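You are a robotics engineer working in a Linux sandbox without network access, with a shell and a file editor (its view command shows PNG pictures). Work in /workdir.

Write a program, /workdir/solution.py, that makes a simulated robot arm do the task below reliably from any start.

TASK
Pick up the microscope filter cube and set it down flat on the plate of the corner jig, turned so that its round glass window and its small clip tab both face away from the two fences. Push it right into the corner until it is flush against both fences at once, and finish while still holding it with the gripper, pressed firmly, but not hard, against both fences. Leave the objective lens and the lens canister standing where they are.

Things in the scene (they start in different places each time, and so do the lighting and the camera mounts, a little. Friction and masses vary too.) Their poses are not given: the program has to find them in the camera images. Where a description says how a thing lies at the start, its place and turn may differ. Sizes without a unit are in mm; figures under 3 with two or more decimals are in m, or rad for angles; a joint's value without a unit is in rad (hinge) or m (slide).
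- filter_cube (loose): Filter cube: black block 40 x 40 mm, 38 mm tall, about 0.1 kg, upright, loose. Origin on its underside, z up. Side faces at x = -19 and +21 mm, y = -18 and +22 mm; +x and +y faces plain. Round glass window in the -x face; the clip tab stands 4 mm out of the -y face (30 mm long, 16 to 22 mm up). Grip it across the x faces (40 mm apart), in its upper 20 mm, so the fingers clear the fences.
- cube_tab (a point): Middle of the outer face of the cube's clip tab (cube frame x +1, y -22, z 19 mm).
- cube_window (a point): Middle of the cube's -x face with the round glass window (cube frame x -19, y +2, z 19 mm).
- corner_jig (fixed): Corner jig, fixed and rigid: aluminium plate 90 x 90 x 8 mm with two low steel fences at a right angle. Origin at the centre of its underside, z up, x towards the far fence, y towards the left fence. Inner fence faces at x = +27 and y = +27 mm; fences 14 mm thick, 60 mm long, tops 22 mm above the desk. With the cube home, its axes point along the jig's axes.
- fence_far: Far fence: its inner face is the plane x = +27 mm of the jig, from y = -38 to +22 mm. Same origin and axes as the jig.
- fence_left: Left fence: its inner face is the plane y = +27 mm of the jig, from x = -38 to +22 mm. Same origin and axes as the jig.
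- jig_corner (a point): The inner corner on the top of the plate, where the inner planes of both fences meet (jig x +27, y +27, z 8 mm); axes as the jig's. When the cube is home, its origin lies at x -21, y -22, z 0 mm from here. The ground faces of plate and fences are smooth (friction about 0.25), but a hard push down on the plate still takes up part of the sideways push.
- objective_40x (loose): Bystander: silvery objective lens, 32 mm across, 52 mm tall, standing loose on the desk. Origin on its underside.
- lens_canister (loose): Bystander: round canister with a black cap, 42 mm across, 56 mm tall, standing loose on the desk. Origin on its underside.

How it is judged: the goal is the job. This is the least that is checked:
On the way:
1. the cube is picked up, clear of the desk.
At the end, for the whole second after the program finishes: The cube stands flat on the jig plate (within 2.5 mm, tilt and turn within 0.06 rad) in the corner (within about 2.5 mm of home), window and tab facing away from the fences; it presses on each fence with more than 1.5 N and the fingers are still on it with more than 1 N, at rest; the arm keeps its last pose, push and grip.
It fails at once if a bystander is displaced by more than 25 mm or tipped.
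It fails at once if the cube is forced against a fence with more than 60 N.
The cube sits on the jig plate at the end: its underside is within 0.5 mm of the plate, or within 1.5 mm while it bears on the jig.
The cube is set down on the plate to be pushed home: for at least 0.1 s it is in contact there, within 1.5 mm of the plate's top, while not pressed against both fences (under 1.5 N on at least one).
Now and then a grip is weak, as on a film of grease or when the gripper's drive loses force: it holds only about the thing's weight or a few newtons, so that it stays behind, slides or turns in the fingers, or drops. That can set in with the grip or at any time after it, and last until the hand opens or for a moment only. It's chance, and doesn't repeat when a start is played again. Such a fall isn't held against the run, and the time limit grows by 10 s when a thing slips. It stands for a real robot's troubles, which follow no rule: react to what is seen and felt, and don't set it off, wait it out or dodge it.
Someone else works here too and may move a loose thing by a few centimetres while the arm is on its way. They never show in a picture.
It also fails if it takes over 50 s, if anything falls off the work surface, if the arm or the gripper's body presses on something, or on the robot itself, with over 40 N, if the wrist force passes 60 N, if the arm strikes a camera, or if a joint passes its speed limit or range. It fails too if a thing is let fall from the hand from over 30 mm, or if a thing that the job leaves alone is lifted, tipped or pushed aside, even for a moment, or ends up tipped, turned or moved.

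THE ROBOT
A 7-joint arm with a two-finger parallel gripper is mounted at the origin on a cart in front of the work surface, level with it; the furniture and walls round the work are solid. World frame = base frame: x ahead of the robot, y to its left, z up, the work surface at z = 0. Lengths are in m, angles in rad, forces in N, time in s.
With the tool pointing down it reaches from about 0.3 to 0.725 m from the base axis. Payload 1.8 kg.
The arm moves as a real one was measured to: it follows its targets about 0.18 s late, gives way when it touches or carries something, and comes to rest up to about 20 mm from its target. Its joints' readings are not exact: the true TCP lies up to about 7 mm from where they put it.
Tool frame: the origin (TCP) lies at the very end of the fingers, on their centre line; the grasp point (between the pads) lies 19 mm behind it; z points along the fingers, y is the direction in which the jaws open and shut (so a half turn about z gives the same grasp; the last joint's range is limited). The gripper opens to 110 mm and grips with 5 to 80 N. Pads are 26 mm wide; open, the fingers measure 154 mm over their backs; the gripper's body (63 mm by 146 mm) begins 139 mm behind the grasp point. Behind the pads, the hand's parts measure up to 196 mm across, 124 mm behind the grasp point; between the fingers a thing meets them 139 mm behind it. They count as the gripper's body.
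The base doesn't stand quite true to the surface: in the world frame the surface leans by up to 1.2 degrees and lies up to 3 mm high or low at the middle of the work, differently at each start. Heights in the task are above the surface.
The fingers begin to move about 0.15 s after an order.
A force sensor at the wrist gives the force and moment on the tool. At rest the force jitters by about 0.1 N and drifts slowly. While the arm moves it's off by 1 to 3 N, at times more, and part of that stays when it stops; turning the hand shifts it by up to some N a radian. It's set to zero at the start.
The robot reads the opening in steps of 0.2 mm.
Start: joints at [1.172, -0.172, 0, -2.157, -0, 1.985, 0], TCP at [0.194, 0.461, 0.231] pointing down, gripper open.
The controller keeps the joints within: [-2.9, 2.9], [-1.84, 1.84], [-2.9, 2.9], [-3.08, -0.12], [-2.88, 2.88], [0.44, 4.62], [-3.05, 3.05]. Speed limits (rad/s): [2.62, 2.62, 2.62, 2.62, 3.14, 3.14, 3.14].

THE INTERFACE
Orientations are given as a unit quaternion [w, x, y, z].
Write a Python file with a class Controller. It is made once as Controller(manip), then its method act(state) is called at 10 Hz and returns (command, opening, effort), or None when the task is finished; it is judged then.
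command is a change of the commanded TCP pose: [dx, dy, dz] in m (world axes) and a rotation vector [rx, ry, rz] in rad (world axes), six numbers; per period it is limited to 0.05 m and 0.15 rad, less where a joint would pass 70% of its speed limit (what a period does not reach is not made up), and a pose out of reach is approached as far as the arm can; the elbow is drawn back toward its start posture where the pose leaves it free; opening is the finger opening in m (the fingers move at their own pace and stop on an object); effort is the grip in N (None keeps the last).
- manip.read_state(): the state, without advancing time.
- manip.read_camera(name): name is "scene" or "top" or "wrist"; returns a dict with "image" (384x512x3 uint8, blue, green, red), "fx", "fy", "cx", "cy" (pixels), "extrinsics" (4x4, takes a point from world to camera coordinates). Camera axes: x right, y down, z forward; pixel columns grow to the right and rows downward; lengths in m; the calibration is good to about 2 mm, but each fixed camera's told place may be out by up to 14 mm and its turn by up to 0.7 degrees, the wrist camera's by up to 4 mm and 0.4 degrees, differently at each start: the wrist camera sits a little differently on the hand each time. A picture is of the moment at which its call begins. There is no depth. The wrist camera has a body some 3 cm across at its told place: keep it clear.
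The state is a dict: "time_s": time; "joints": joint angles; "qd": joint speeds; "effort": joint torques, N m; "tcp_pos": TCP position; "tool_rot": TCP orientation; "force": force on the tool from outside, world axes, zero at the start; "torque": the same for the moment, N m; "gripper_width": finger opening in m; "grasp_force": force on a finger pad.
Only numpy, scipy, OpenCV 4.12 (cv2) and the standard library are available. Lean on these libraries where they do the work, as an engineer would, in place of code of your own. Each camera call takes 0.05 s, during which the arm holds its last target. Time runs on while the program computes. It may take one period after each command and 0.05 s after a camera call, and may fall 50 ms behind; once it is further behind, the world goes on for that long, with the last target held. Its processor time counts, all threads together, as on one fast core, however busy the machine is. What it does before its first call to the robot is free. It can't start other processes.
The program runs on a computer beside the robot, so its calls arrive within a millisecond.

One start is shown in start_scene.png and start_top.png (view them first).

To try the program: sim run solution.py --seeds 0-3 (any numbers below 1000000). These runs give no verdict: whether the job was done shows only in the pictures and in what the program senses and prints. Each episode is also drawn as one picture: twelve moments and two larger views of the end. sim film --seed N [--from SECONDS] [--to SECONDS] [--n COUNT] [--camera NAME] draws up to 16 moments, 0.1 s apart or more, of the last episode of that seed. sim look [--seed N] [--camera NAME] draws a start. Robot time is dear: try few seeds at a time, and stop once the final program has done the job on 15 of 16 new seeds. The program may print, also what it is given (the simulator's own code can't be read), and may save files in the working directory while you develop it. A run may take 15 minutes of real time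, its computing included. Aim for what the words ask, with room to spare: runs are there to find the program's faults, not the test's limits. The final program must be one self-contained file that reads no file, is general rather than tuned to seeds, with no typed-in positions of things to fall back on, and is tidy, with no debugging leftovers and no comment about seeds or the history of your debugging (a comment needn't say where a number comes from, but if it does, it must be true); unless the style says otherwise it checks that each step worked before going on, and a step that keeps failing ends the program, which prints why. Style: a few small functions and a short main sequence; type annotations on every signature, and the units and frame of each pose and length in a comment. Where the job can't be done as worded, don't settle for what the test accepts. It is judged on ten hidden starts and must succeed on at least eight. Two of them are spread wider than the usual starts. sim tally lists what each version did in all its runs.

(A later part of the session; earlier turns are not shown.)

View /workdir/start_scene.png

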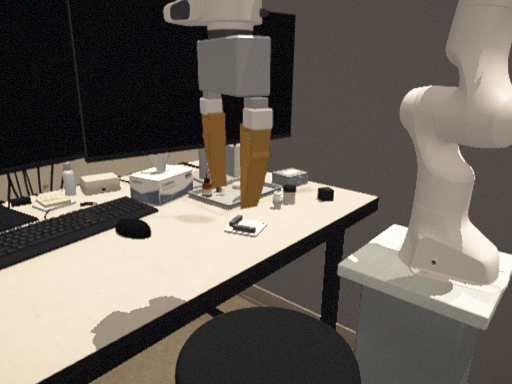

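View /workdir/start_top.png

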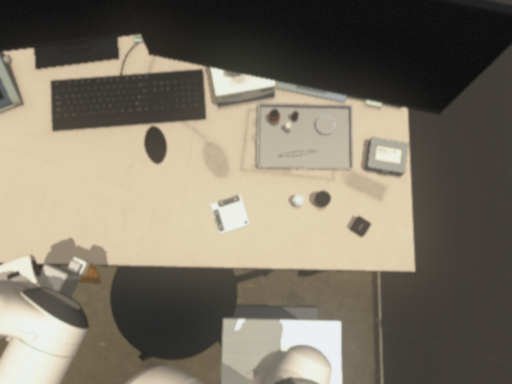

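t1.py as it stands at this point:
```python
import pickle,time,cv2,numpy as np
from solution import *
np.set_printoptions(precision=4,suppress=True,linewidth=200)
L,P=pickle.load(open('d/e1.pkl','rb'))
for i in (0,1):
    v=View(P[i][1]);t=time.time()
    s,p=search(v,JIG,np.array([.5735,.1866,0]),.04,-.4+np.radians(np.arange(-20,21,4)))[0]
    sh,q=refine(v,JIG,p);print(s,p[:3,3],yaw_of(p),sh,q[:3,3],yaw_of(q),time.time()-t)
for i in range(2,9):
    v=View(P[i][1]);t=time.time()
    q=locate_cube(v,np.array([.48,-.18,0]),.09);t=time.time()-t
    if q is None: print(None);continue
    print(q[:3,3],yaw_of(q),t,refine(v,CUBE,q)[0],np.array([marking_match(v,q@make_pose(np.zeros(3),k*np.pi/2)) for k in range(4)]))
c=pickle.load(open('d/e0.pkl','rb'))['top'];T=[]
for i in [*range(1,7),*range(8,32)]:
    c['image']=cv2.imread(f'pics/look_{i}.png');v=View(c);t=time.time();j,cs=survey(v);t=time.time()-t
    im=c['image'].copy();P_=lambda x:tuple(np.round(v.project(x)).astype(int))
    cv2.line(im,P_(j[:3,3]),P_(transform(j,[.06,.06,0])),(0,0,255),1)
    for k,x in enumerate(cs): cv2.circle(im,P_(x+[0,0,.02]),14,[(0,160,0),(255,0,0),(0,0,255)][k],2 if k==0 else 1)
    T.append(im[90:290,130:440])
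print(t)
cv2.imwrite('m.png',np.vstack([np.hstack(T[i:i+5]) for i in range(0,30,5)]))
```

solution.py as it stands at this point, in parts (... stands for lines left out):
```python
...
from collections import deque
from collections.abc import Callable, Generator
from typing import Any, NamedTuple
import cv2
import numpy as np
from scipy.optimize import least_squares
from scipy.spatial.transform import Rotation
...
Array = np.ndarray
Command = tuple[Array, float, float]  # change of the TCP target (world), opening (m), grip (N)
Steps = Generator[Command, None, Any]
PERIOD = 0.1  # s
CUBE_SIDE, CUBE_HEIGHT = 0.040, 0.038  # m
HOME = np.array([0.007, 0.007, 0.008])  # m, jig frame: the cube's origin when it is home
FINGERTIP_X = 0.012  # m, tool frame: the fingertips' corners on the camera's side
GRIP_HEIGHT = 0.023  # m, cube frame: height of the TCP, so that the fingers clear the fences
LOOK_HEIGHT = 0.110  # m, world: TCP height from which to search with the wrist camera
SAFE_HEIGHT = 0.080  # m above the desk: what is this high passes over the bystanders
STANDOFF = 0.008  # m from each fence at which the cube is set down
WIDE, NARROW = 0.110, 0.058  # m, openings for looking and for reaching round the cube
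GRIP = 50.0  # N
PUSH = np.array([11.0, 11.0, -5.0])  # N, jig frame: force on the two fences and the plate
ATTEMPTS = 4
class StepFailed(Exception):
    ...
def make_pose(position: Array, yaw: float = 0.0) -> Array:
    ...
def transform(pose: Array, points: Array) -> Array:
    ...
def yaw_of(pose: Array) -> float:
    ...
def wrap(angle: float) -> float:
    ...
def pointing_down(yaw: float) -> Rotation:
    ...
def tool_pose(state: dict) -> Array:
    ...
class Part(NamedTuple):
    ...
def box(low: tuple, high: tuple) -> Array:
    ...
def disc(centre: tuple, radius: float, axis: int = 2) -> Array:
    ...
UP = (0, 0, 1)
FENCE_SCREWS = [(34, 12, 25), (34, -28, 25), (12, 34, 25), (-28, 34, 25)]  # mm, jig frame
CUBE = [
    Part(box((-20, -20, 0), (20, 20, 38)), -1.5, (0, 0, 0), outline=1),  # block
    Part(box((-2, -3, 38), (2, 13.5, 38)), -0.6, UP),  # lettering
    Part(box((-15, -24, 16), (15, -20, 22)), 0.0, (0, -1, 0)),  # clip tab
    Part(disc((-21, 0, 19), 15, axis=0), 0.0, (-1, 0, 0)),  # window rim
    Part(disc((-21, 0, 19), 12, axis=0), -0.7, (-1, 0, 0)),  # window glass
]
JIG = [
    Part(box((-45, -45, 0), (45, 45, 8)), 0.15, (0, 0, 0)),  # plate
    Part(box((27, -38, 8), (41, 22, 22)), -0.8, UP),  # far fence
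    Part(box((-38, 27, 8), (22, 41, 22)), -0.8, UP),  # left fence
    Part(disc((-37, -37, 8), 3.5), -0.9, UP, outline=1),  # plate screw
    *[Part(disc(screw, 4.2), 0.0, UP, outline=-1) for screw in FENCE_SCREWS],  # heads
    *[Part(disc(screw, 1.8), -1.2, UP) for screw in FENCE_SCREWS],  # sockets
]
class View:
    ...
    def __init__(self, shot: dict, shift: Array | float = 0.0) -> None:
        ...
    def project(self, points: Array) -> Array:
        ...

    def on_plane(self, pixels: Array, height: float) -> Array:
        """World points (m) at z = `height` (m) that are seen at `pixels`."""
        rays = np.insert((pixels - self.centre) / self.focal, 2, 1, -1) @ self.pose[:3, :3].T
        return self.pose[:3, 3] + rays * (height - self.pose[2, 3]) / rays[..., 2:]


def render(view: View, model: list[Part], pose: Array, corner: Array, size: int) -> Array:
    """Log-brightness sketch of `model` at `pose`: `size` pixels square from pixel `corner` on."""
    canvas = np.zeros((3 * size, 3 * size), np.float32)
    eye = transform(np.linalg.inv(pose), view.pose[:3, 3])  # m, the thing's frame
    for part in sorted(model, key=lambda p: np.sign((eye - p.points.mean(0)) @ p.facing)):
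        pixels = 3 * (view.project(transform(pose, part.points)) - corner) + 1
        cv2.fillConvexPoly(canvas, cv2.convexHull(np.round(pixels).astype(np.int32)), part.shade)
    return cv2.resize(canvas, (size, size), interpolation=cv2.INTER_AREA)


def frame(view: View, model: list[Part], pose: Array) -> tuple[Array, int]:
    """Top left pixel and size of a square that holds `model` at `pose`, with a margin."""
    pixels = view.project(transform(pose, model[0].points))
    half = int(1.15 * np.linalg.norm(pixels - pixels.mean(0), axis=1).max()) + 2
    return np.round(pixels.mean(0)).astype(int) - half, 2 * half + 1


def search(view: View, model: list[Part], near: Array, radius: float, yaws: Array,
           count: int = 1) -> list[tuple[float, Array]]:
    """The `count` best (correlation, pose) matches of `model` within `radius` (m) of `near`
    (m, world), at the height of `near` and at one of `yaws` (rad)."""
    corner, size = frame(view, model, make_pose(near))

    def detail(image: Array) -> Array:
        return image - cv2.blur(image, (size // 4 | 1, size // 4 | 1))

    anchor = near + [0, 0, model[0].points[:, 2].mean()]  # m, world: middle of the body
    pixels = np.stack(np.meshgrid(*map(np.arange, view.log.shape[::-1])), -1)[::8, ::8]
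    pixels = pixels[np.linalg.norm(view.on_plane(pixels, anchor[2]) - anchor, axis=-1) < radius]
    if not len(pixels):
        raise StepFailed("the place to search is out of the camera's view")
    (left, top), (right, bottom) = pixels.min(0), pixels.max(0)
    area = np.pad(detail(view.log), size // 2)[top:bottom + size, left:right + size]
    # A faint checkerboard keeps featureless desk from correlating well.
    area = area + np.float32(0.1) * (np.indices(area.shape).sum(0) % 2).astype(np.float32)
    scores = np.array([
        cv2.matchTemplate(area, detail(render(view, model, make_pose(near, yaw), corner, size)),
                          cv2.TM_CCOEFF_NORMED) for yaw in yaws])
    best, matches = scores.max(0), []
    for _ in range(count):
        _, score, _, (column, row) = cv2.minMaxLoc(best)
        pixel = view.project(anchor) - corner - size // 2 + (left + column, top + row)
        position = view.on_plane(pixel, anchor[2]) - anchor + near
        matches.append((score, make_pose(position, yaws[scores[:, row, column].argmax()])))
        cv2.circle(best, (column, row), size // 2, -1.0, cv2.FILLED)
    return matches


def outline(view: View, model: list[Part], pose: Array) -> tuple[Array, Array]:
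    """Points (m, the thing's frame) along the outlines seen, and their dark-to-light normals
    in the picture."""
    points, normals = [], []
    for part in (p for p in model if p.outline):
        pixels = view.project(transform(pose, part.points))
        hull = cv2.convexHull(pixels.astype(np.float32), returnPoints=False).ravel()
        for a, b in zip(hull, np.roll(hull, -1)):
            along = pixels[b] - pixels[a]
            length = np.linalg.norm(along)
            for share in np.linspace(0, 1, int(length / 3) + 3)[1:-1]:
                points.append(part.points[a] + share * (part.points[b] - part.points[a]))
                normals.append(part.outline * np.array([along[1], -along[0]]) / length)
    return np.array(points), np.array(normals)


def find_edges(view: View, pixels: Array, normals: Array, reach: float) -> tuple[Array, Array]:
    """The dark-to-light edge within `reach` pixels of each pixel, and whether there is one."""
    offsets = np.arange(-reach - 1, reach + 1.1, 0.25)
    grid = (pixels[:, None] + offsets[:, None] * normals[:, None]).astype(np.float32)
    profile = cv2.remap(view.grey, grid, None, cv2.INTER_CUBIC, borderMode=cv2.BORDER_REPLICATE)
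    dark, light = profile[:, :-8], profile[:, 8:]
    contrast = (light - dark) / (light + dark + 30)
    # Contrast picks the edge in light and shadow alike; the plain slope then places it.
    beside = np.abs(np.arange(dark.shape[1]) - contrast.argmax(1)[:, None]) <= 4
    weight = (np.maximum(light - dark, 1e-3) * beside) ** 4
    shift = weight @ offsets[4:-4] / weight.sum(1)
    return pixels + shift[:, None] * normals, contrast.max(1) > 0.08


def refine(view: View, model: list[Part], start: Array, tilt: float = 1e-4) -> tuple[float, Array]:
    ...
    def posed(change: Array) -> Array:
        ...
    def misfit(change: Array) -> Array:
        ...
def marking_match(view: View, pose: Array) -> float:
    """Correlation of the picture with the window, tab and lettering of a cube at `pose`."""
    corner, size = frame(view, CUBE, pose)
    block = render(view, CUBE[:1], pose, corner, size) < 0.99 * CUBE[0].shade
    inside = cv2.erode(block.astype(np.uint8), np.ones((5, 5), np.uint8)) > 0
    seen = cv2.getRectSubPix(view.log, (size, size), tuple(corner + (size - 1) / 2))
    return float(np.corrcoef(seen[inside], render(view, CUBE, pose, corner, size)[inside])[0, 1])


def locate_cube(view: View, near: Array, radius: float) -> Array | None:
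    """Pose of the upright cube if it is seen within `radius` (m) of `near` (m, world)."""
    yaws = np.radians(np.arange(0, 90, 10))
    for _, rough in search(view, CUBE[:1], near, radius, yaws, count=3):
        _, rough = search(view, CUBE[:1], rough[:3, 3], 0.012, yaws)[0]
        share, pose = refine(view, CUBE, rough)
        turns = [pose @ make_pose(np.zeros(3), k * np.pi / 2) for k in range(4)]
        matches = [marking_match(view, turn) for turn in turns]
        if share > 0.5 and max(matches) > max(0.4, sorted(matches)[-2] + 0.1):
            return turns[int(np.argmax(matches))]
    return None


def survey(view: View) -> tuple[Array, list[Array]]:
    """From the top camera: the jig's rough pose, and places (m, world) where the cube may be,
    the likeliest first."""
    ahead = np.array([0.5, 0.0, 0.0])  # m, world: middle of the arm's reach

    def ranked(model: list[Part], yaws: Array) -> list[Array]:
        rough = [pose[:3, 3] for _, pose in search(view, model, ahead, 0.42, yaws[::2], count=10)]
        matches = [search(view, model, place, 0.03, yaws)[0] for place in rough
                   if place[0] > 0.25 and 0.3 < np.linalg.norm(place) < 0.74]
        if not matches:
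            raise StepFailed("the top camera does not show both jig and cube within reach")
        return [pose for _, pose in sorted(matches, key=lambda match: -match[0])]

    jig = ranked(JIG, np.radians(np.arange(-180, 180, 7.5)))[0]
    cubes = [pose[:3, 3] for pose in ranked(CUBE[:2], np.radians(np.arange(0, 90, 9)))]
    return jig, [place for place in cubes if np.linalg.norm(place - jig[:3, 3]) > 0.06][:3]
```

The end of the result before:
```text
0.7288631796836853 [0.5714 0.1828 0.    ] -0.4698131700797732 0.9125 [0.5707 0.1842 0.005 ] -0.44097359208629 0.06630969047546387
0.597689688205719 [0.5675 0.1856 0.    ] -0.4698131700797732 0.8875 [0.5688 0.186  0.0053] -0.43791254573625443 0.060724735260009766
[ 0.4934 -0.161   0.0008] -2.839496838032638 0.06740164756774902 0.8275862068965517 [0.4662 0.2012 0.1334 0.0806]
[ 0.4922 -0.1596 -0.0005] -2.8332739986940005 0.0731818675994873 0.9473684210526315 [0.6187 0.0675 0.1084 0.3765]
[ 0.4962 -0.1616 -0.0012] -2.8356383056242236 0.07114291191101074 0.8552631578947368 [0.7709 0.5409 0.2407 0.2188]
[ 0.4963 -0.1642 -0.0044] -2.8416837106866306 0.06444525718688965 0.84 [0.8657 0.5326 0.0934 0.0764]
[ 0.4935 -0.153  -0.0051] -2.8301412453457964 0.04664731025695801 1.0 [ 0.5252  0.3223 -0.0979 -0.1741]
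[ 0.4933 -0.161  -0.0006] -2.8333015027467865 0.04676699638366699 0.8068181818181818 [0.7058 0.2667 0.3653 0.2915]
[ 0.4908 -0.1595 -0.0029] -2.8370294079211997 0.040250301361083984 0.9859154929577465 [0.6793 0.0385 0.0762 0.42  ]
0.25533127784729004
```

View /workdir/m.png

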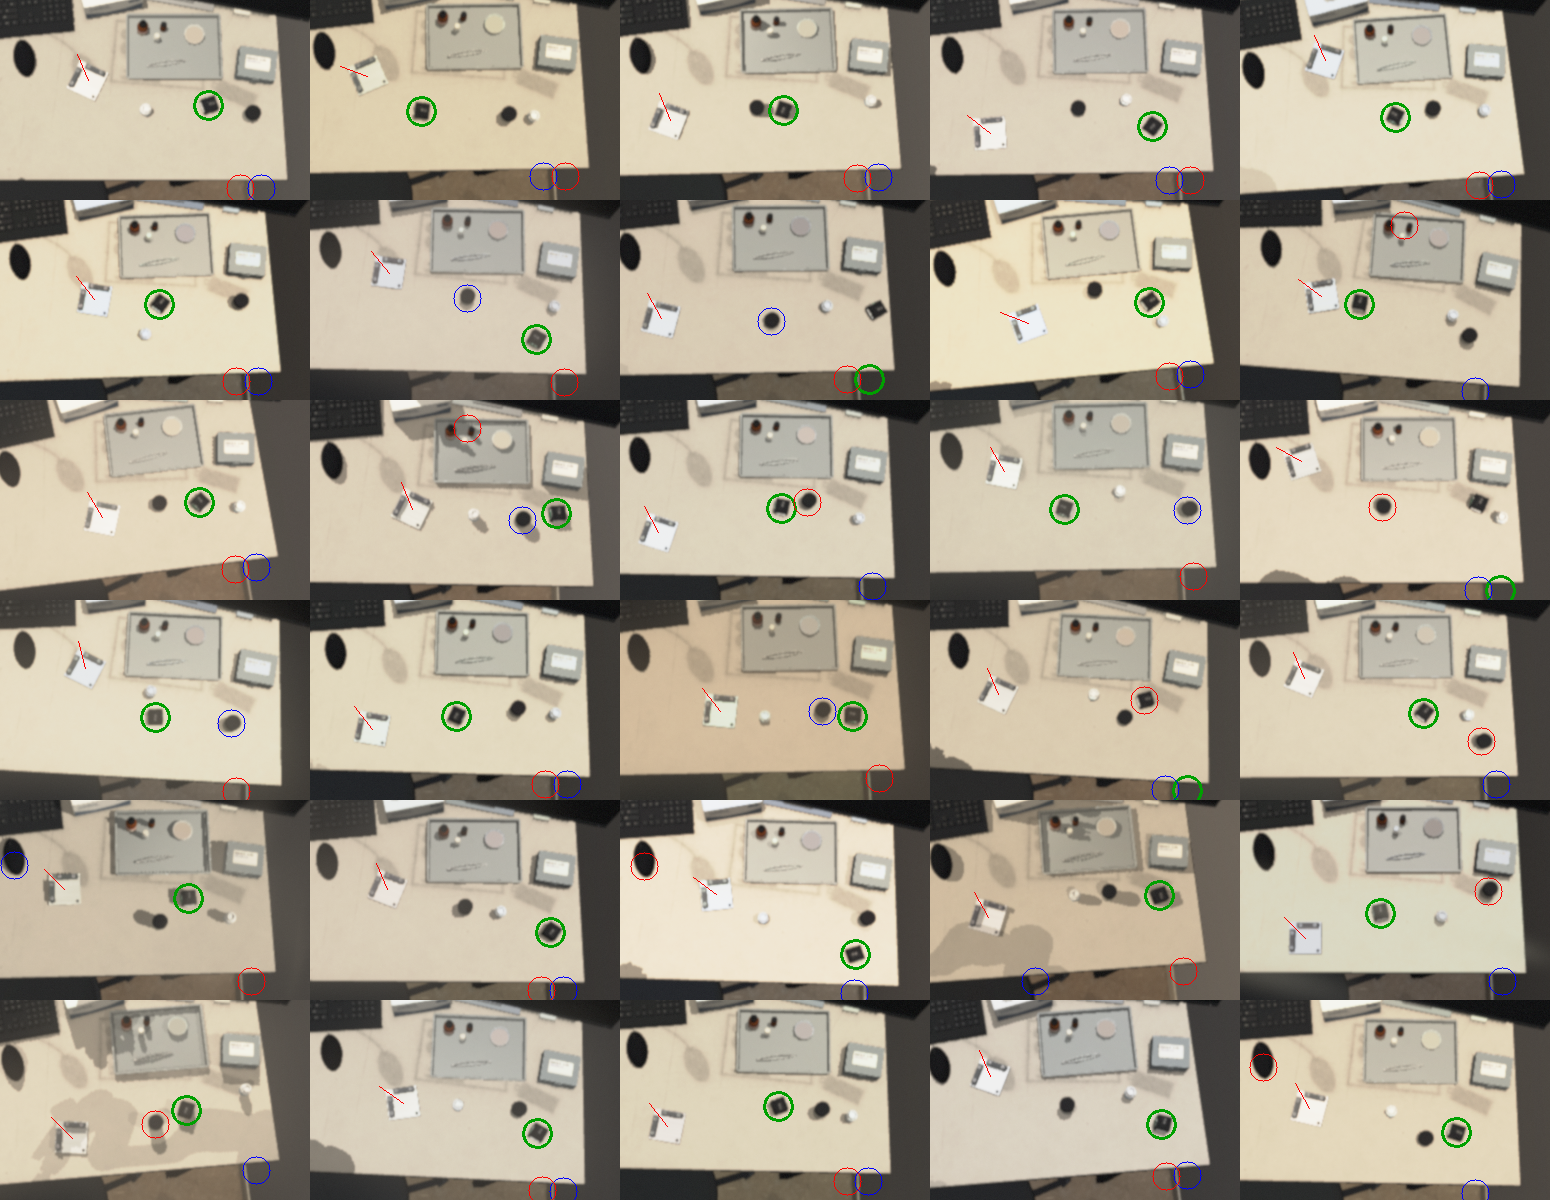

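```bash
cd /workdir; cat > ed.py <<'E'
s=open('solution.py').read()
a=s.index('def search(');b=s.index('def outline(')
s=s[:a]+'''def search(view: View, model: list[Part], near: Array, radius: float,
           yaws: Array) -> tuple[float, Array]:
    """Correlation and pose of the best match of `model` within about `radius` (m) of `near`
    (m, world), at the height of `near` and at one of `yaws` (rad)."""
    corner, size = frame(view, model, make_pose(near))

    def detail(image: Array) -> Array:
        return image - cv2.blur(image, (size // 4 | 1, size // 4 | 1))

    middle = near + [0, 0, model[0].points[:, 2].mean()]  # m, world
    reach = int(radius * view.scale(middle))
    area = detail(view.crop(corner - reach, size + 2 * reach))
    # A faint checkerboard keeps featureless desk from correlating well.
    area += 0.1 * (np.indices(area.shape).sum(0) % 2)
    scores = np.array([
        cv2.matchTemplate(area, detail(render(view, model, make_pose(near, yaw), corner, size)),
                          cv2.TM_CCOEFF_NORMED) for yaw in yaws])
    turn, row, column = np.unravel_index(scores.argmax(), scores.shape)
    found = view.on_plane(view.project(middle) + (column - reach, row - reach), middle[2])
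    return float(scores.max()), make_pose(near + found - middle, yaws[turn])


def dark_blocks(view: View, near: Array, radius: float, count: int) -> list[Array]:
    """Rough poses of up to `count` dark, cube-sized things within the arm's reach and within
    `radius` (m) of `near` (m, world), the most cube-like first."""
    middle = np.array([0, 0, CUBE_HEIGHT / 2])
    side = int(CUBE_SIDE * view.scale(near + middle)) | 1
    darkness = cv2.morphologyEx(view.log, cv2.MORPH_BLACKHAT, np.ones((2 * side + 1,) * 2))
    darkness, matches = cv2.blur(darkness, (side, side)), []
    while len(matches) < count and darkness.max() > 0.25:
        pixel = cv2.minMaxLoc(darkness)[3]
        cv2.circle(darkness, pixel, side, 0.0, cv2.FILLED)
        place = view.on_plane(np.array(pixel), near[2] + middle[2]) - middle
        if np.linalg.norm(place - near) < radius and 0.3 < np.linalg.norm(place) < 0.73:
            matches.append(search(view, CUBE[:1], place, 0.015, np.radians(np.arange(0, 90, 9))))
    return [pose for _, pose in sorted(matches, key=lambda match: -match[0])]


'''+s[b:]
s=s.replace('''

def render(''','''
    def scale(self, point: Array) -> float:
        """Pixels per m at a world `point` (m)."""
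        return float(self.focal[0] / transform(self.from_world, point)[2])

    def crop(self, corner: Array, size: int) -> Array:
        """Log brightness of `size` pixels square from pixel `corner` on."""
        return cv2.getRectSubPix(self.log, (size, size), tuple(corner + (size - 1) / 2))


def render(''')
s=s.replace('''    seen = cv2.getRectSubPix(view.log, (size, size), tuple(corner + (size - 1) / 2))
    return float(np.corrcoef(seen[inside], render(view, CUBE, pose, corner, size)[inside])[0, 1])''','''    seen, sketch = view.crop(corner, size), render(view, CUBE, pose, corner, size)
    return float(np.corrcoef(seen[inside], sketch[inside])[0, 1])''')
s=s.replace('''    yaws = np.radians(np.arange(0, 90, 10))
    for _, rough in search(view, CUBE[:1], near, radius, yaws, count=3):
        _, rough = search(view, CUBE[:1], rough[:3, 3], 0.012, yaws)[0]
''','''    for rough in dark_blocks(view, near, radius, 4):
''')
s=s[:s.index('def survey(')]+'''def survey(view: View) -> tuple[Array, list[Array]]:
    """From the top camera: the jig's rough pose, and places (m, world) where the cube may be,
    the likeliest first."""
    ahead = np.array([0.5, 0.0, 0.0])  # m, world: middle of the arm's reach
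    yaws = np.radians(np.arange(-180, 180, 7.5))
    _, jig = search(view, JIG, ahead, 0.4, yaws[::2])
    _, jig = search(view, JIG, jig[:3, 3], 0.03, yaws)
    places = [pose[:3, 3] for pose in dark_blocks(view, ahead, 0.45, 8)]
    return jig, [p for p in places if p[0] > 0.3 and np.linalg.norm(p - jig[:3, 3]) > 0.06][:3]


def camera_shift(view: View, state: dict) -> Array:
    """Correction (m, camera frame) to the wrist camera's told place, from where it sees the
    corners of the two open fingertips."""
    tool, half = tool_pose(state), state["gripper_width"] / 2
    tips = transform(tool, [[FINGERTIP_X, -half, 0], [FINGERTIP_X, half, 0]])  # m, world
    orange = cv2.GaussianBlur(view.colour[..., 2] - 2 * view.colour[..., 0], (0, 0), 0.7)
    seen = []
    for pixel, inward in zip(view.project(tips), (1, -1)):
        patch = cv2.resize(cv2.getRectSubPix(orange, (41, 41), tuple(pixel)), None, fx=4, fy=4)
        _, labels, stats, _ = cv2.connectedComponentsWithStats((patch > 0).astype(np.uint8))
        if len(stats) < 2:
            raise StepFailed("the wrist camera does not show the fingertips")
        rows, columns = np.nonzero(labels == 1 + stats[1:, cv2.CC_STAT_AREA].argmax())
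        depth = inward * columns - 2 * rows  # greatest at the corner
        best = depth >= depth.max() - 2
        seen.append(pixel + (np.array([columns[best].mean(), rows[best].mean()]) - 81.5) / 4)
    local = transform(view.from_world, tips)

    def misfit(shift: Array) -> Array:
        moved = local + shift
        return (moved[:, :2] / moved[:, 2:] * view.focal + view.centre - seen).ravel()

    shift = least_squares(misfit, np.zeros(3)).x
    return shift if np.linalg.norm(shift) < 0.01 else np.zeros(3)


# ---- Motion

class Arm:
    """Moves the downward-pointing hand along planned poses, trimming out the arm's give."""

    def __init__(self, manip: Any) -> None:
        self.manip = manip
        self.state = manip.read_state()
        tool = tool_pose(self.state)
        self.plan = np.r_[tool[:3, 3], yaw_of(tool)]  # TCP x, y, z (m, world) and yaw (rad)
        self.trail = deque([self.plan], maxlen=3)  # recent plans: the oldest is now due
        self.trim = np.zeros(6)  # m and rad, world: added to the plan
        self.sent = (tool[:3, 3], pointing_down(self.plan[3]))  # the controller's target
        self.opening = WIDE  # m
        self.shift = np.zeros(3)  # m, camera frame: see camera_shift
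        self.tare = np.zeros(3)  # N, world: what the force sensor reads in free air

    @property
    def position(self) -> Array:
        """The TCP's position (m, world)."""
        return np.array(self.state["tcp_pos"])

    @property
    def force(self) -> Array:
        """Force (N, world) that the hand exerts on its surroundings."""
        return self.tare - self.state["force"]

    def look(self) -> View:
        """A wrist picture, with `state` brought up to the same moment."""
        self.state = self.manip.read_state()
        return View(self.manip.read_camera("wrist"), self.shift)

    def error(self, plan: Array) -> Array:
        """Move (m) and turn (rad), world axes, from the hand to `plan`."""
        actual = Rotation.from_quat(self.state["tool_rot"], scalar_first=True)
        return np.r_[plan[:3] - self.position, (pointing_down(plan[3]) * actual.inv()).as_rotvec()]

    def tick(self, plan: Array, held: tuple = (1, 1, 1)) -> Steps:
        """Follow `plan` for one period; the position is trimmed along the `held` world axes."""
        error = self.error(self.trail[0]) * np.r_[held, 1, 1, 1]
        error = np.clip(error, -ERROR_LIMIT, ERROR_LIMIT)
        self.trim = np.clip(self.trim + TRIM_RATE * PERIOD * error, -TRIM_LIMIT, TRIM_LIMIT)
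        self.plan = plan
        self.trail.append(plan)
        extra = self.trim + TRIM_GAIN * error
        target = (plan[:3] + extra[:3], Rotation.from_rotvec(extra[3:]) * pointing_down(plan[3]))
        change = np.r_[target[0] - self.sent[0], (target[1] * self.sent[1].inv()).as_rotvec()]
        change /= max(1, np.linalg.norm(change[:3]) / 0.05, np.linalg.norm(change[3:]) / 0.15)
        self.sent = (self.sent[0] + change[:3], Rotation.from_rotvec(change[3:]) * self.sent[1])
        yield change, self.opening, GRIP

    def move(self, position: Array, yaw: float | None = None, speed: float = 0.4,
             check: Callable[[], None] = lambda: None) -> Steps:
        """Go straight to `position` (m, world) and `yaw` (rad) at a top `speed` (m/s), calling
        `check` every period."""
        start = self.plan
        way = np.r_[position, start[3] if yaw is None else yaw] - start
        length = np.linalg.norm(way[:3])
        seconds = max(1.5 * length / speed, 1.5 * abs(way[3]) / 1.35, np.sqrt(6 * length / 0.8))
        for share in np.linspace(0, 1, int(seconds / PERIOD) + 2)[1:]:
            yield from self.tick(start + way * share ** 2 * (3 - 2 * share))
            check()

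    def settle(self, tolerance: float, seconds: float = 1.5) -> Steps:
        """Wait at most about `seconds` for the hand to rest within `tolerance` (m) of the plan."""
        for _ in range(round(seconds / PERIOD)):
            before = self.position
            yield from self.tick(self.plan)
            error = self.error(self.plan)
            if (np.abs(error * [1, 1, 1, 0.2, 0.2, 0.2]).max() < tolerance
                    and np.linalg.norm(self.position - before) < tolerance / 2):
                return

    def wait(self, seconds: float) -> Steps:
        """Keep the target as it is."""
        for _ in range(round(seconds / PERIOD)):
            yield np.zeros(6), self.opening, GRIP

    def zero_force(self) -> Steps:
        """Take the force sensor's reading at rest as its zero."""
        readings = []
        for _ in range(3):
            yield from self.wait(PERIOD)
            readings.append(self.state["force"])
        self.tare = np.mean(readings, 0)

    def press(self, force: Array, held: tuple) -> Steps:
        """For one period, work towards exerting `force` (N, world) along the axes not `held`."""
        speed = np.clip(ADMITTANCE * (force - self.force), -0.02, 0.02) * np.logical_not(held)
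        yield from self.tick(self.plan + np.r_[speed * PERIOD, 0], held)

    def relax(self) -> Steps:
        """Stop pressing: the plan becomes the place where the hand is."""
        self.plan = np.r_[self.position, self.plan[3]]
        self.trail.extend([self.plan] * 3)
        for _ in range(4):
            yield from self.tick(self.plan, (0, 0, 0))


ERROR_LIMIT = np.array([0.006] * 3 + [0.03] * 3)
TRIM_LIMIT = np.array([0.025] * 3 + [0.2] * 3)
TRIM_RATE, TRIM_GAIN = 2.5, 0.5
ADMITTANCE = 0.0018


# ---- The job

def raised(point: Array, height: float) -> Array:
    """`point` (m, world) moved up by `height` (m)."""
    return point + [0, 0, height]


def hand_yaw(thing: Array, side: int) -> float:
    """Tool yaw (rad) that puts the jaws across the x axis of pose `thing` and the wrist camera
    on its +y or -y `side`, unwrapped about the middle of the last joint's range."""
    bearing = np.arctan2(thing[1, 3], thing[0, 3])
    return bearing + wrap(yaw_of(thing) + side * np.pi / 2 - bearing)


def choose_side(arm: Arm, cube: Array, jig: Array) -> int:
    """Of the two grasps, the one that needs less turning and keeps the last joint in range."""
    def cost(side: int) -> float:
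        pick, place = hand_yaw(cube, side), hand_yaw(jig, side)
        twist = max(abs(yaw - np.arctan2(pose[1, 3], pose[0, 3]))
                    for yaw, pose in ((pick, cube), (place, jig)))
        return abs(pick - arm.plan[3]) + abs(place - pick) + 100 * max(0, twist - 2.6)

    return min((1, -1), key=cost)


def look_from_above(arm: Arm, place: Array, height: float, yaw: float) -> Steps:
    """Wrist view of `place` (m, world) clear of the fingers, with the TCP at `height` (m)."""
    arm.opening = WIDE
    spot = place[:2] - 0.04 * np.array([np.cos(yaw), np.sin(yaw)])
    spot *= np.clip(np.linalg.norm(spot), 0.33, 0.68) / np.linalg.norm(spot)
    yield from arm.move(np.r_[spot, height], yaw)
    yield from arm.settle(0.008)
    return arm.look()


def measure_jig(arm: Arm, rough: Array) -> Steps:
    """Calibrate the wrist camera and return the jig's exact pose."""
    bearing = np.arctan2(rough[1, 3], rough[0, 3])
    for turn in (0.0, -0.7, 0.7):
        view = yield from look_from_above(arm, rough[:3, 3], LOOK_HEIGHT, bearing + turn)
        arm.shift = arm.shift + camera_shift(view, arm.state)
        view = arm.look()
        yaws = yaw_of(rough) + np.radians(np.arange(-16, 17, 4))
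        share, jig = refine(view, JIG, search(view, JIG, rough[:3, 3], 0.045, yaws)[1])
        if share > 0.6:
            return jig
    raise StepFailed("the wrist camera does not find the jig")


def find_cube(arm: Arm, places: list[Array]) -> Steps:
    """Look over `places` (m, world) in turn and return the cube's pose."""
    for height in (LOOK_HEIGHT, 1.6 * LOOK_HEIGHT):
        for place in places:
            bearing = np.arctan2(place[1], place[0])
            yaw = bearing + np.clip(arm.plan[3] - bearing, -2.5, 2.5)
            view = yield from look_from_above(arm, place, height, yaw)
            cube = locate_cube(view, place, 0.16)
            if cube is not None:
                return cube
    raise StepFailed("no upright cube in sight")


def reach_round(arm: Arm, cube: Array, side: int) -> Steps:
    """Lower the open fingers round the cube in stages, backing off if it has been moved.
    Returns its pose as last seen."""
    def unobstructed() -> None:
        if arm.force[2] < -8:
            raise StepFailed("the fingers met something on the way down")

    arm.opening = NARROW
    heights, stage = (SAFE_HEIGHT, CUBE_HEIGHT + 0.010), 0  # m, TCP above the cube's underside
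    for _ in range(8):
        yield from arm.move(raised(cube[:3, 3], heights[stage]), hand_yaw(cube, side))
        yield from arm.settle((0.005, 0.002)[stage])
        seen = locate_cube(arm.look(), cube[:3, 3], 0.1)
        if seen is None:
            raise StepFailed("lost sight of the cube")
        offset = np.linalg.inv(cube) @ seen
        moved = np.linalg.norm(offset[:2, 3]) > 0.006 or abs(yaw_of(offset)) > 0.1
        cube = seen
        if stage == 1 and not moved:
            break
        if stage == 1:
            yield from arm.move(raised(arm.plan[:3], heights[0] - heights[1]))
        stage = 0 if moved else 1
    else:
        raise StepFailed("the cube does not stay in one place")
    arm.tare = np.array(arm.state["force"])
    yield from arm.move(raised(cube[:3, 3], GRIP_HEIGHT), hand_yaw(cube, side), 0.05, unobstructed)
    yield from arm.settle(0.0015)
    return cube


def check_grip(arm: Arm) -> None:
    """Fail unless the fingers bear on something of the cube's width."""
    if abs(arm.state["gripper_width"] - CUBE_SIDE) > 0.004 or arm.state["grasp_force"] < 1:
        raise StepFailed("the cube is not between the fingers")


def see_in_hand(arm: Arm, held: Array, tolerance: float) -> Array:
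    """The cube's pose in the tool frame. Fails if the cube appears more than `tolerance`
    (pixels) from `held`, its expected pose in that frame, or if the grip is weak."""
    check_grip(arm)
    if arm.state["grasp_force"] < GRIP / 2:
        raise StepFailed("the grip is weak")
    view = arm.look()
    tool = tool_pose(arm.state)
    share, seen = refine(view, CUBE, tool @ held, tilt=0.03)
    corners = [view.project(transform(pose, CUBE[0].points)) for pose in (seen, tool @ held)]
    if share < 0.5 or np.linalg.norm(corners[0] - corners[1], axis=1).max() > tolerance:
        raise StepFailed("the cube has shifted in the fingers")
    return np.linalg.inv(tool) @ seen


def pick_up(arm: Arm, cube: Array) -> Steps:
    """Grip the cube and lift it just clear. Returns its pose in the tool frame."""
    arm.opening = 0.0
    for _ in range(15):
        yield from arm.wait(PERIOD)
        if arm.state["grasp_force"] > 0.8 * GRIP:
            break
    held = np.linalg.inv(tool_pose(arm.state)) @ cube
    held[1, 3] = 0.0  # the jaws centre it
    held = see_in_hand(arm, held, 6.0)
    yield from arm.move(raised(arm.plan[:3], 0.016))
    yield from arm.settle(0.005)
    see_in_hand(arm, held, SLIP)
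    return held


def carry(arm: Arm, held: Array, jig: Array, side: int) -> Steps:
    """Bring the cube, at `held` in the tool frame, to just above the plate, short of the corner."""
    yaw = hand_yaw(jig, side)
    spot = transform(jig, HOME + [-STANDOFF, -STANDOFF, 0.010])  # m, world: the cube's origin
    above = spot - pointing_down(yaw).apply(held[:3, 3])  # m, world: the TCP
    if np.linalg.norm((above - arm.plan[:3])[:2]) > 0.02 or abs(yaw - arm.plan[3]) > 0.2:
        height = jig[2, 3] + SAFE_HEIGHT + GRIP_HEIGHT
        yield from arm.move(np.r_[arm.plan[:2], height], check=lambda: check_grip(arm))
        yield from arm.move(np.r_[above[:2], height], yaw, 0.3, lambda: check_grip(arm))
        yield from arm.settle(0.005)
    yield from arm.move(above, yaw, 0.15, lambda: check_grip(arm))
    yield from arm.settle(0.002)
    see_in_hand(arm, held, SLIP)


def set_down(arm: Arm) -> Steps:
    """Lower the hand until what it holds bears on something."""
    yield from arm.zero_force()
    start, bearing = arm.position[2], 0
    while bearing < 3:
        if arm.position[2] < start - 0.035:
            raise StepFailed("nothing under the cube to set it on")
        yield from arm.press(np.array([0, 0, 2 * PUSH[2] if arm.force[2] > -2 else PUSH[2]]), (1, 1, 0))
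        bearing = bearing + 1 if arm.force[2] < 0.7 * PUSH[2] else 0


def push_home(arm: Arm, held: Array, jig: Array) -> Steps:
    """Slide the cube into the corner and leave it pressed against both fences."""
    def from_home() -> Array:  # the cube's pose in the jig's axes, about its home
        return np.linalg.inv(jig @ make_pose(HOME)) @ tool_pose(arm.state) @ held

    wanted, steady = jig[:3, :3] @ PUSH, 0  # N, world
    for _ in range(90):
        before = arm.position
        yield from arm.press(wanted, (0, 0, 0))
        check_grip(arm)
        if from_home()[:2, 3].max() > 0.006:
            raise StepFailed("the hand has slid past the corner")
        good = (np.abs(arm.force - wanted).max() < 2 and np.abs(arm.error(arm.plan)[3:]).max() < 0.01
                and np.linalg.norm(arm.position - before) < 0.0003)
        steady = steady + 1 if good else 0
        if steady == 3:
            break
    else:
        raise StepFailed("the push against the fences does not settle")
    yield from arm.wait(0.4)
    see_in_hand(arm, held, SLIP)
    if np.abs(from_home()[:3, 3]).max() > 0.006:
        raise StepFailed("the cube is stuck short of the corner")
    if np.abs(arm.force - wanted).max() > 4:
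        raise StepFailed("the push against the fences has faded")


def let_go(arm: Arm) -> Steps:
    """Put down whatever is in the hand, open it and rise."""
    yield from arm.relax()
    if arm.opening == 0 and arm.state["gripper_width"] > 0.03:
        pass
    arm.opening = NARROW
    yield from arm.wait(0.5)
    yield from arm.move(np.r_[arm.plan[:2], max(arm.plan[2], SAFE_HEIGHT)])


SLIP = 3.0


def job(arm: Arm) -> Steps:
    """The main sequence; after a slip or a miss it starts again from finding the cube."""
    jig, places = survey(View(arm.manip.read_camera("top")))
    jig = yield from measure_jig(arm, jig)
    for _ in range(ATTEMPTS):
        try:
            cube = yield from find_cube(arm, places)
            side = choose_side(arm, cube, jig)
            cube = yield from reach_round(arm, cube, side)
            held = yield from pick_up(arm, cube)
            yield from carry(arm, held, jig, side)
            yield from set_down(arm)
            yield from push_home(arm, held, jig)
            print(f"{arm.state['time_s']:.1f} s: the cube is pressed into the corner")
            return
        except StepFailed as failure:
            print(f"{arm.state['time_s']:.1f} s: {failure}")
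            places = [np.r_[arm.position[:2], jig[2, 3]], *places]
            yield from let_go(arm)
    raise StepFailed(f"{ATTEMPTS} attempts have failed")


class Controller:
    """Runs the job one period at a time."""

    def __init__(self, manip: Any) -> None:
        self.arm = Arm(manip)
        self.steps = job(self.arm)

    def act(self, state: dict) -> Command | None:
        """The next command, or None when the job is done or given up."""
        self.arm.state = state
        try:
            return next(self.steps, None)
        except StepFailed as failure:
            print(f"Giving up: {failure}")
            return None
'''
open('solution.py','w').write(s)
E
python3 ed.py; sed -i 's/np.arange(-20,21,4)))\[0\]/np.arange(-20,21,4)))/' t1.py; cat >> t1.py <<'E'
for s,c in P: print(camera_shift(View(c),s)*1000)
sh=camera_shift(View(P[0][1]),P[0][0])
for i in range(2,9):
    q=locate_cube(View(P[i][1],sh),np.array([.48,-.18,0]),.09);print(q[:3,3])
E
python3 t1.py
cat > mkdev.py <<'E'
# builds dev.py = solution.py + logging
import sys
s=open('solution.py').read()
s+='''
import pickle,time,os
LOG=[];PICS=[];EV=[];A=[]
def _wrap(name):
    f=globals()[name]
    def g(*a,**k):
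        t=A[0].state['time_s']
        try: r=yield from f(*a,**k)
        finally: EV.append((name,t,A[0].state['time_s']))
        if isinstance(r,np.ndarray): EV.append((name+'=',r,None))
        return r
    globals()[name]=g
for _n in 'measure_jig find_cube reach_round pick_up carry set_down push_home let_go'.split(): _wrap(_n)
_look=Arm.look
def look(self):
    self.state=self.manip.read_state(); c=self.manip.read_camera('wrist'); PICS.append((self.state,c,self.shift.copy())); return View(c,self.shift)
Arm.look=look
_ref=refine
def refine(view,model,start,*a,**k):
    r=_ref(view,model,start,*a,**k); EV.append(('refine=',(len(PICS)-1,model is CUBE,start,*r),None)); return r
_C=Controller
class Controller(_C):
    def __init__(s,m): super().__init__(m); A.append(s.arm); s.top=m.read_camera('top'); s.end=0
    def act(s,st):
        a=s.arm
        c=super().act(st) if not s.end else None
        LOG.append((st,a.plan.copy(),a.trim.copy(),a.tare.copy()))
        if c is None and s.end<10:
            s.end+=1; return np.zeros(6),a.opening,None
        if c is None:
            a.look(); n=len([f for f in os.listdir('d') if f.startswith('r')])
            fn='d/r%03d_%d.pkl'%(n,int(s.top['extrinsics'][0,3]*1e6)%1000)
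            pickle.dump((LOG,PICS,EV,s.top),open(fn,'wb'))
            print(fn,' '.join(f'{n[:6]}:{b:.1f}' for n,a_,b in EV if b is not None))
        return c
'''
if len(sys.argv)>1: s+=open(sys.argv[1]).read()
open('dev.py','w').write(s)
E
```

View /workdir/m.png

```text
0.7289406061172485 [0.5714 0.1828 0.    ] -0.4698131700797732 0.9125 [0.5707 0.1842 0.005 ] -0.4409735928115581 0.0682835578918457
0.597689688205719 [0.5675 0.1856 0.    ] -0.4698131700797732 0.8875 [0.5688 0.186  0.0053] -0.43791254788599215 0.07068824768066406
[ 0.4934 -0.161   0.0008] -2.839455351508998 0.06532502174377441 0.8275862068965517 [0.4662 0.2012 0.1334 0.0806]
[ 0.4922 -0.1596 -0.0005] -2.833293078994003 0.06754350662231445 0.9473684210526315 [0.6187 0.0675 0.1084 0.3765]
[ 0.4962 -0.1616 -0.0012] -2.8356325644959335 0.08326840400695801 0.8552631578947368 [0.7709 0.5409 0.2407 0.2188]
[ 0.4963 -0.1642 -0.0044] -2.841677218588782 0.08645915985107422 0.84 [0.8657 0.5326 0.0934 0.0764]
[ 0.4935 -0.153  -0.0051] -2.830180390894491 0.0814218521118164 1.0 [ 0.5252  0.3223 -0.0979 -0.1722]
[ 0.4933 -0.161  -0.0006] -2.8333466033904813 0.09296131134033203 0.8068181818181818 [0.7058 0.2667 0.3653 0.2915]
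[ 0.4908 -0.1595 -0.0029] -2.837114741324964 0.07178544998168945 0.9859154929577465 [0.6793 0.0385 0.0762 0.4106]
0.19806599617004395
[ 0.9486  1.5558 -3.7243]
[ 0.975   1.5755 -4.1815]
[ 0.9901  1.6492 -3.8022]
[ 1.0017  1.696  -3.7624]
[ 1.0135  1.267  -5.5392]
[ 1.0314  1.2678 -5.764 ]
[ 0.8932  1.369  -6.7592]
[ 1.0236  1.2908 -6.2342]
[ 1.0135  1.1875 -5.5392]
[ 0.4941 -0.16   -0.0028]
[ 0.4927 -0.1587 -0.0045]
[ 0.4952 -0.161  -0.0051]
[ 0.4952 -0.1637 -0.0084]
[ 0.4945 -0.1536 -0.0091]
[ 0.4938 -0.16   -0.0046]
[ 0.4914 -0.1586 -0.0069]
```

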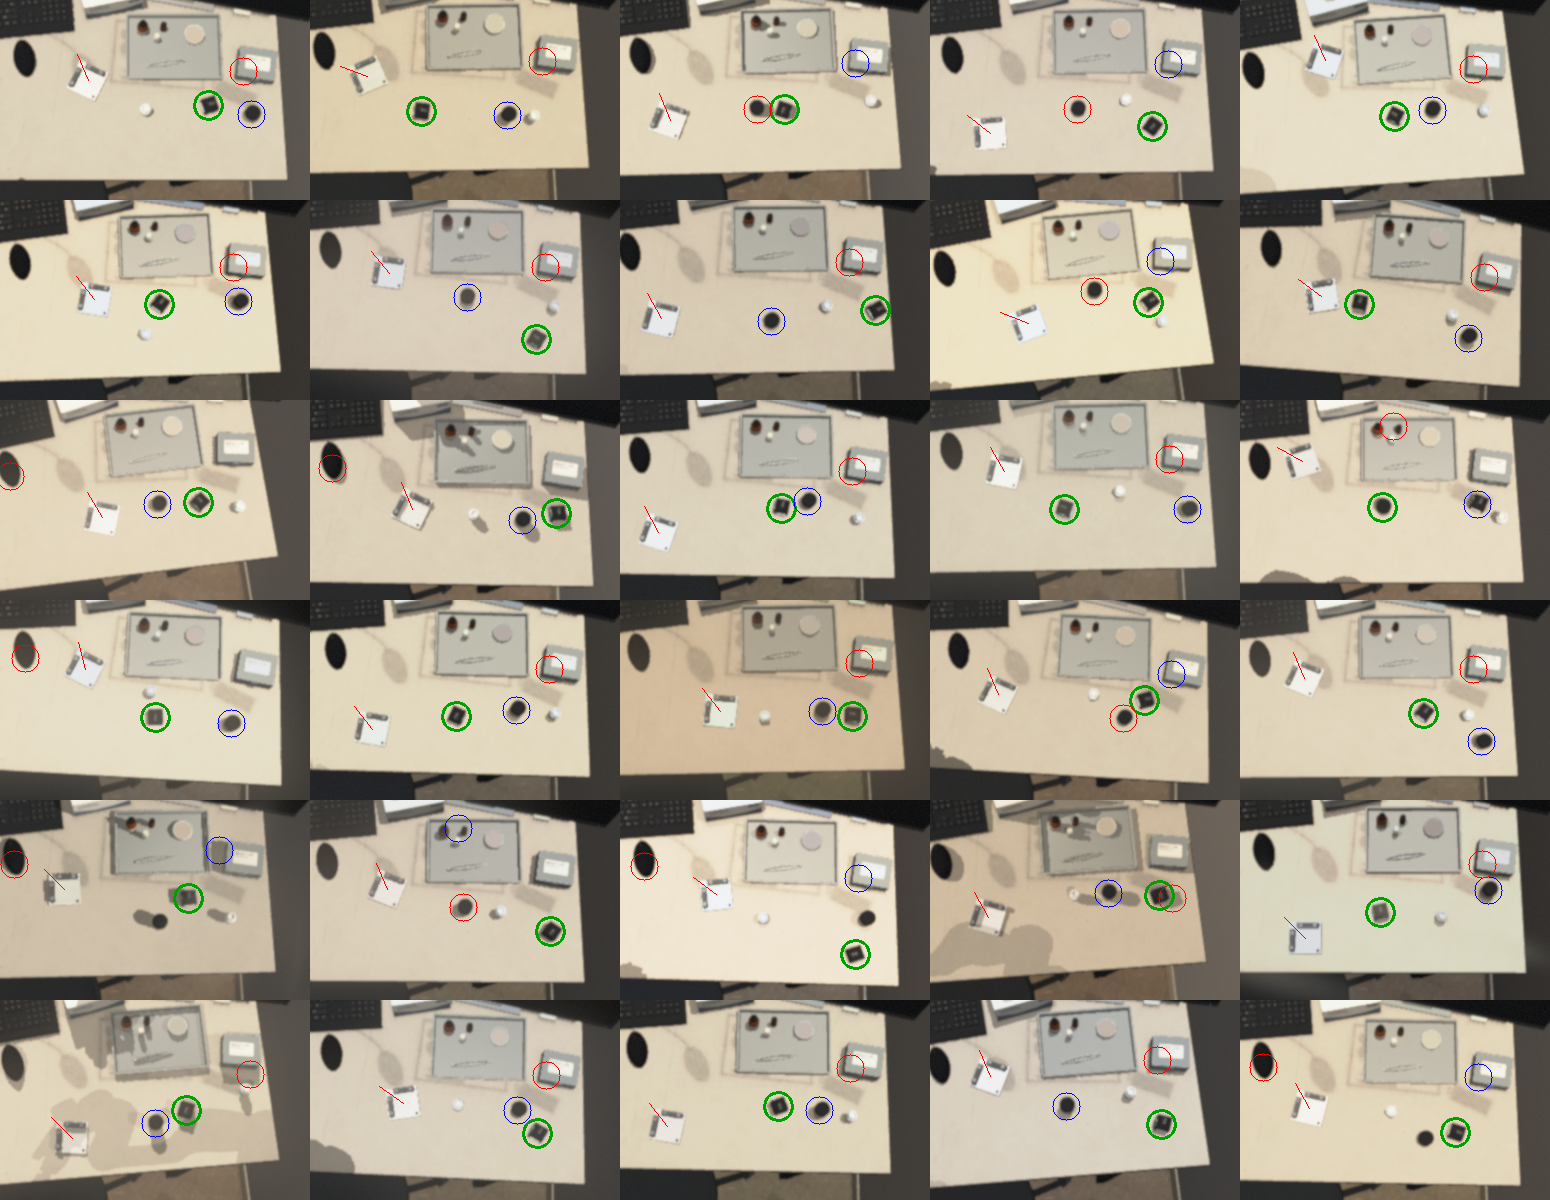

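```bash
cd /workdir; sed -i 's|state\["gripper_width"\] / 2$|state["gripper_width"] / 2 + 0.0006|' solution.py
cat > touch.txt <<'E'
_pu=pick_up
def pick_up(arm,cube):
    yield from arm.move(raised(cube[:3,3],0.012))
    yield from arm.settle(.003)
    yield from set_down(arm)
    z=arm.position[2]; v=arm.look()
    print('desk touch',round(z*1000,1),'vision',round(cube[2,3]*1000,1),'shift',np.round(arm.shift*1000,1))
    EV.append(('touch=',z,None))
    yield from arm.relax()
    cube=cube.copy(); 
    yield from arm.move(np.r_[cube[:2,3],z+GRIP_HEIGHT]); yield from arm.settle(.0015)
    return (yield from _pu(arm,cube))
E
python3 mkdev.py touch.txt; sim run dev.py --seeds 0-1
```

```text
seed 0: stopped at 50.00 s: out of time (50.0 s, 0.14 s of it while the program computed)
  peaks (forces smoothed over 0.04 s; joint_speed as a share of its limit): {'wrist_N': 6.3, 'joint_speed': 0.41}
  printed:
    desk touch 2.3 vision -3.1 shift [ 1.1  1.8 -1.3]
    14.7 s: the cube has shifted in the fingers
    desk touch 1.9 vision -4.1 shift [ 1.1  1.8 -1.3]
    27.1 s: the cube has shifted in the fingers
    desk touch 1.9 vision -3.4 shift [ 1.1  1.8 -1.3]
    39.6 s: the cube has shifted in the fingers
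    desk touch 1.9 vision -3.5 shift [ 1.1  1.8 -1.3]
seed 1: stopped at 50.00 s: out of time (50.0 s, 0.07 s of it while the program computed)
  peaks (forces smoothed over 0.04 s; joint_speed as a share of its limit): {'wrist_N': 7.48, 'joint_speed': 0.47}
  printed:
    desk touch 2.1 vision -3.1 shift [-2.1  1.3 -2.2]
    13.0 s: the cube has shifted in the fingers
    desk touch 2.2 vision -3.5 shift [-2.1  1.3 -2.2]
    25.2 s: the cube has shifted in the fingers
    desk touch 2.2 vision -3.3 shift [-2.1  1.3 -2.2]
    37.1 s: the cube has shifted in the fingers
    desk touch 2.2 vision -2.8 shift [-2.1  1.3 -2.2]
    49.8 s: the cube has shifted in the fingers
seed 0 drawn, picture: /workdir/pics/film_4_0.png
seed 1 drawn, picture: /workdir/pics/film_4_1.png
2 run
```

```bash
cd /workdir; cat > t2.py <<'E'
import pickle,time,cv2,numpy as np
from solution import *
np.set_printoptions(precision=2,suppress=True,linewidth=200)
L,P=pickle.load(open('d/e1.pkl','rb'))
sh=camera_shift(View(P[0][1]),P[0][0]);T=[]
for i in (3,4,5,6,7,8):
    v=View(P[i][1],sh);q=locate_cube(v,np.array([.48,-.18,0]),.09)
    e=v.pose[:3,3];m=q[:3,3]+[0,0,.03];q2=q.copy();q2[:3,3]+=(e-m)*(0.002-q[2,3])/(e-m)[2];print(q[:3,3]*1e3,q2[:3,3]*1e3)
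    c,s=frame(v,CUBE,q);s=88;c=np.round(v.project(m)-44).astype(int)
    im=cv2.getRectSubPix(P[i][1]['image'],(s,s),tuple(c+(s-1)/2));im=cv2.resize((255*(im/255.)**.6).astype('u1'),None,fx=6,fy=6,interpolation=cv2.INTER_NEAREST)
    pts,n=outline(v,CUBE,q2);px=v.project(transform(q2,pts));ed,f=find_edges(v,px,n,2)
    for a,b in zip(px,ed): cv2.circle(im,tuple(((a-c+.5)*6).astype(int)),1,(0,0,255),-1);cv2.circle(im,tuple(((b-c+.5)*6).astype(int)),1,(0,255,0),-1)
    T.append(im)
cv2.imwrite('m.png',np.vstack([np.hstack(T[:3]),np.hstack(T[3:])]))
print(P[3][1]['image'].mean(2)[215,245:262]); print(P[7][1]['image'].mean(2)[40,305:322])
E
python3 t2.py
```

View /workdir/m.png

```text
[ 493.54 -158.54   -2.32] [ 494.89 -158.27    2.  ]
[ 495.09 -160.2    -2.91] [ 494.8 -158.5    2. ]
[ 495.1  -162.9    -6.21] [ 494.8  -158.33    2.  ]
[ 494.66 -154.35   -6.85] [ 494.91 -158.98    2.  ]
[ 494.61 -159.91   -2.39] [ 493.94 -159.68    2.  ]
[ 492.17 -158.44   -4.67] [ 495.2  -158.08    2.  ]
[80.   82.33 84.   84.33 81.33 85.   90.67 91.67 59.33 12.67 14.33 19.33 17.33 17.33 15.33 11.33 15.67]
[ 25.33  26.33  23.33  14.    15.33  21.67  26.    20.    22.67  22.    24.33  24.33  38.33 105.67 136.   134.67 134.  ]
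```

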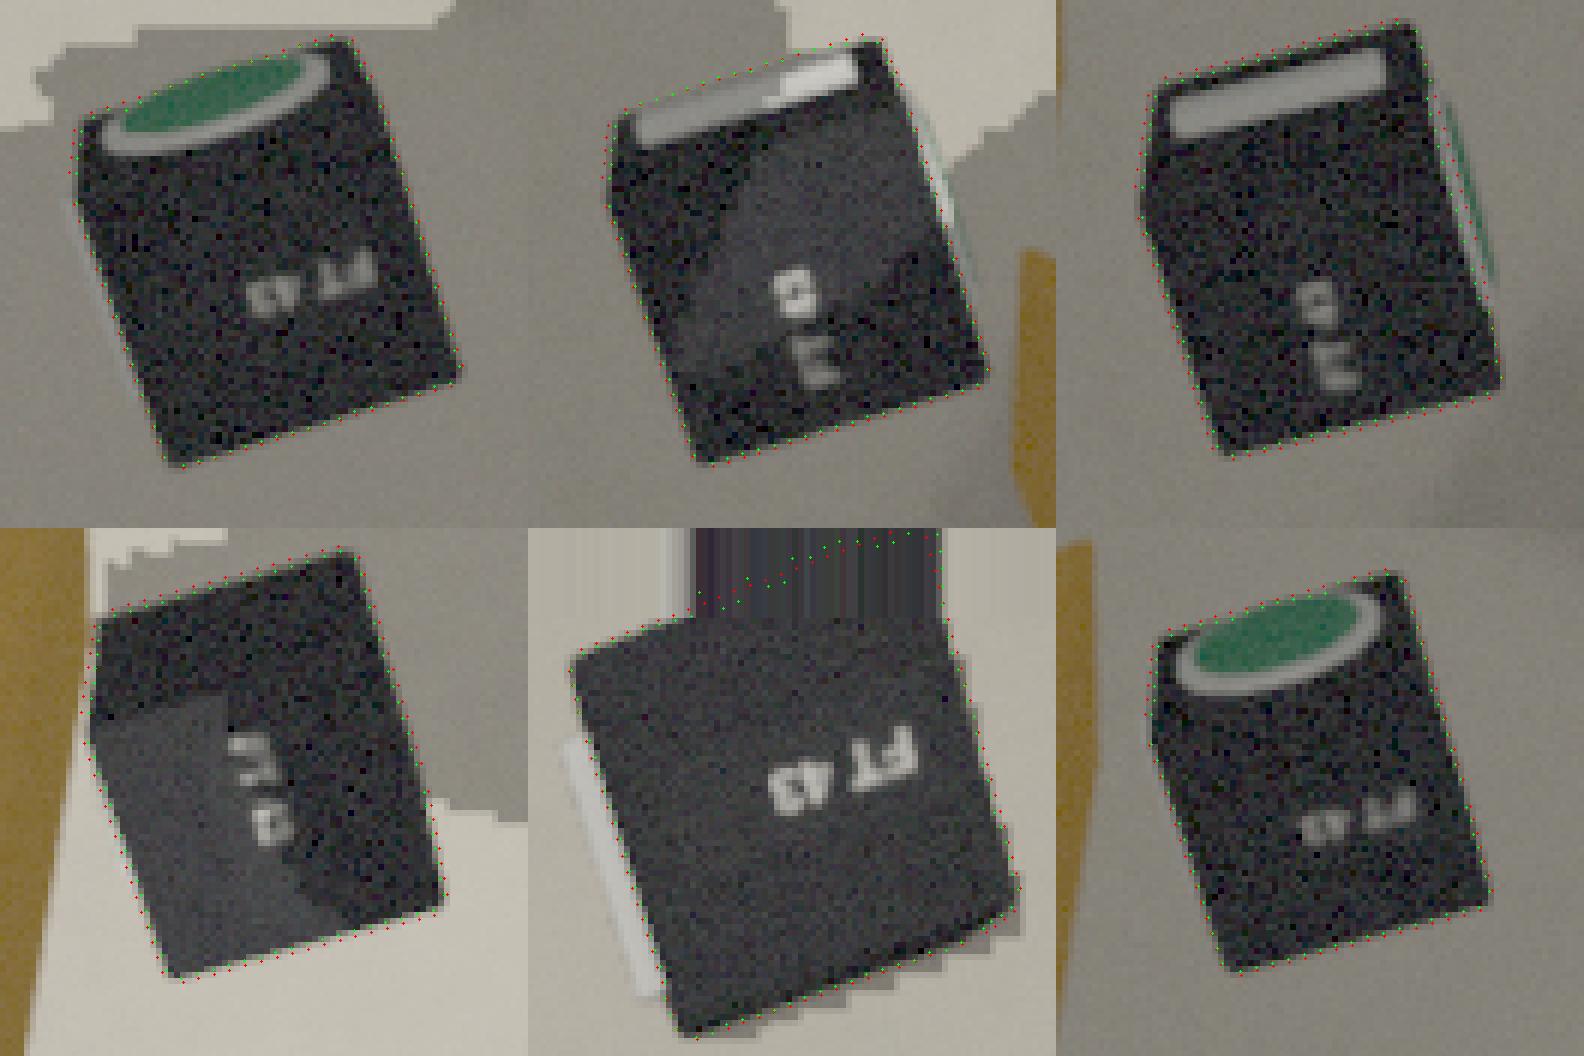

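```bash
cd /workdir; python3 - <<'E'
s=open('solution.py').read()
s=s.replace("""the plain slope then places it.
""","""the slope in linear light places it.
""").replace("weight = (np.maximum(light - dark, 1e-3) * beside) ** 4","slope = (np.abs(light) / 255) ** 2.2 - (np.abs(dark) / 255) ** 2.2\n    weight = (np.maximum(slope, 1e-4) * beside) ** 4").replace("[:, None]) <= 4","[:, None]) <= 6")
open('solution.py','w').write(s)
E
python3 t2.py; python3 t1.py | head -2
```

```text
[ 494.44 -158.38    0.71] [ 494.84 -158.3     2.  ]
[ 494.91 -159.31   -0.21] [ 494.78 -158.55    2.  ]
[ 494.94 -161.09   -2.9 ] [ 494.76 -158.36    2.  ]
[ 494.7  -156.17   -3.39] [ 494.86 -159.      2.  ]
[ 494.02 -159.72    1.11] [ 493.88 -159.67    2.  ]
[ 493.63 -158.32   -1.35] [ 495.15 -158.14    2.  ]
[80.   82.33 84.   84.33 81.33 85.   90.67 91.67 59.33 12.67 14.33 19.33 17.33 17.33 15.33 11.33 15.67]
[ 25.33  26.33  23.33  14.    15.33  21.67  26.    20.    22.67  22.    24.33  24.33  38.33 105.67 136.   134.67 134.  ]
0.7289406061172485 [0.5714 0.1828 0.    ] -0.4698131700797732 0.9 [0.5707 0.1843 0.0052] -0.44195054320880434 0.06364846229553223
0.597689688205719 [0.5675 0.1856 0.    ] -0.4698131700797732 0.925 [0.5687 0.186  0.0054] -0.43811846937917515 0.05410337448120117
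```

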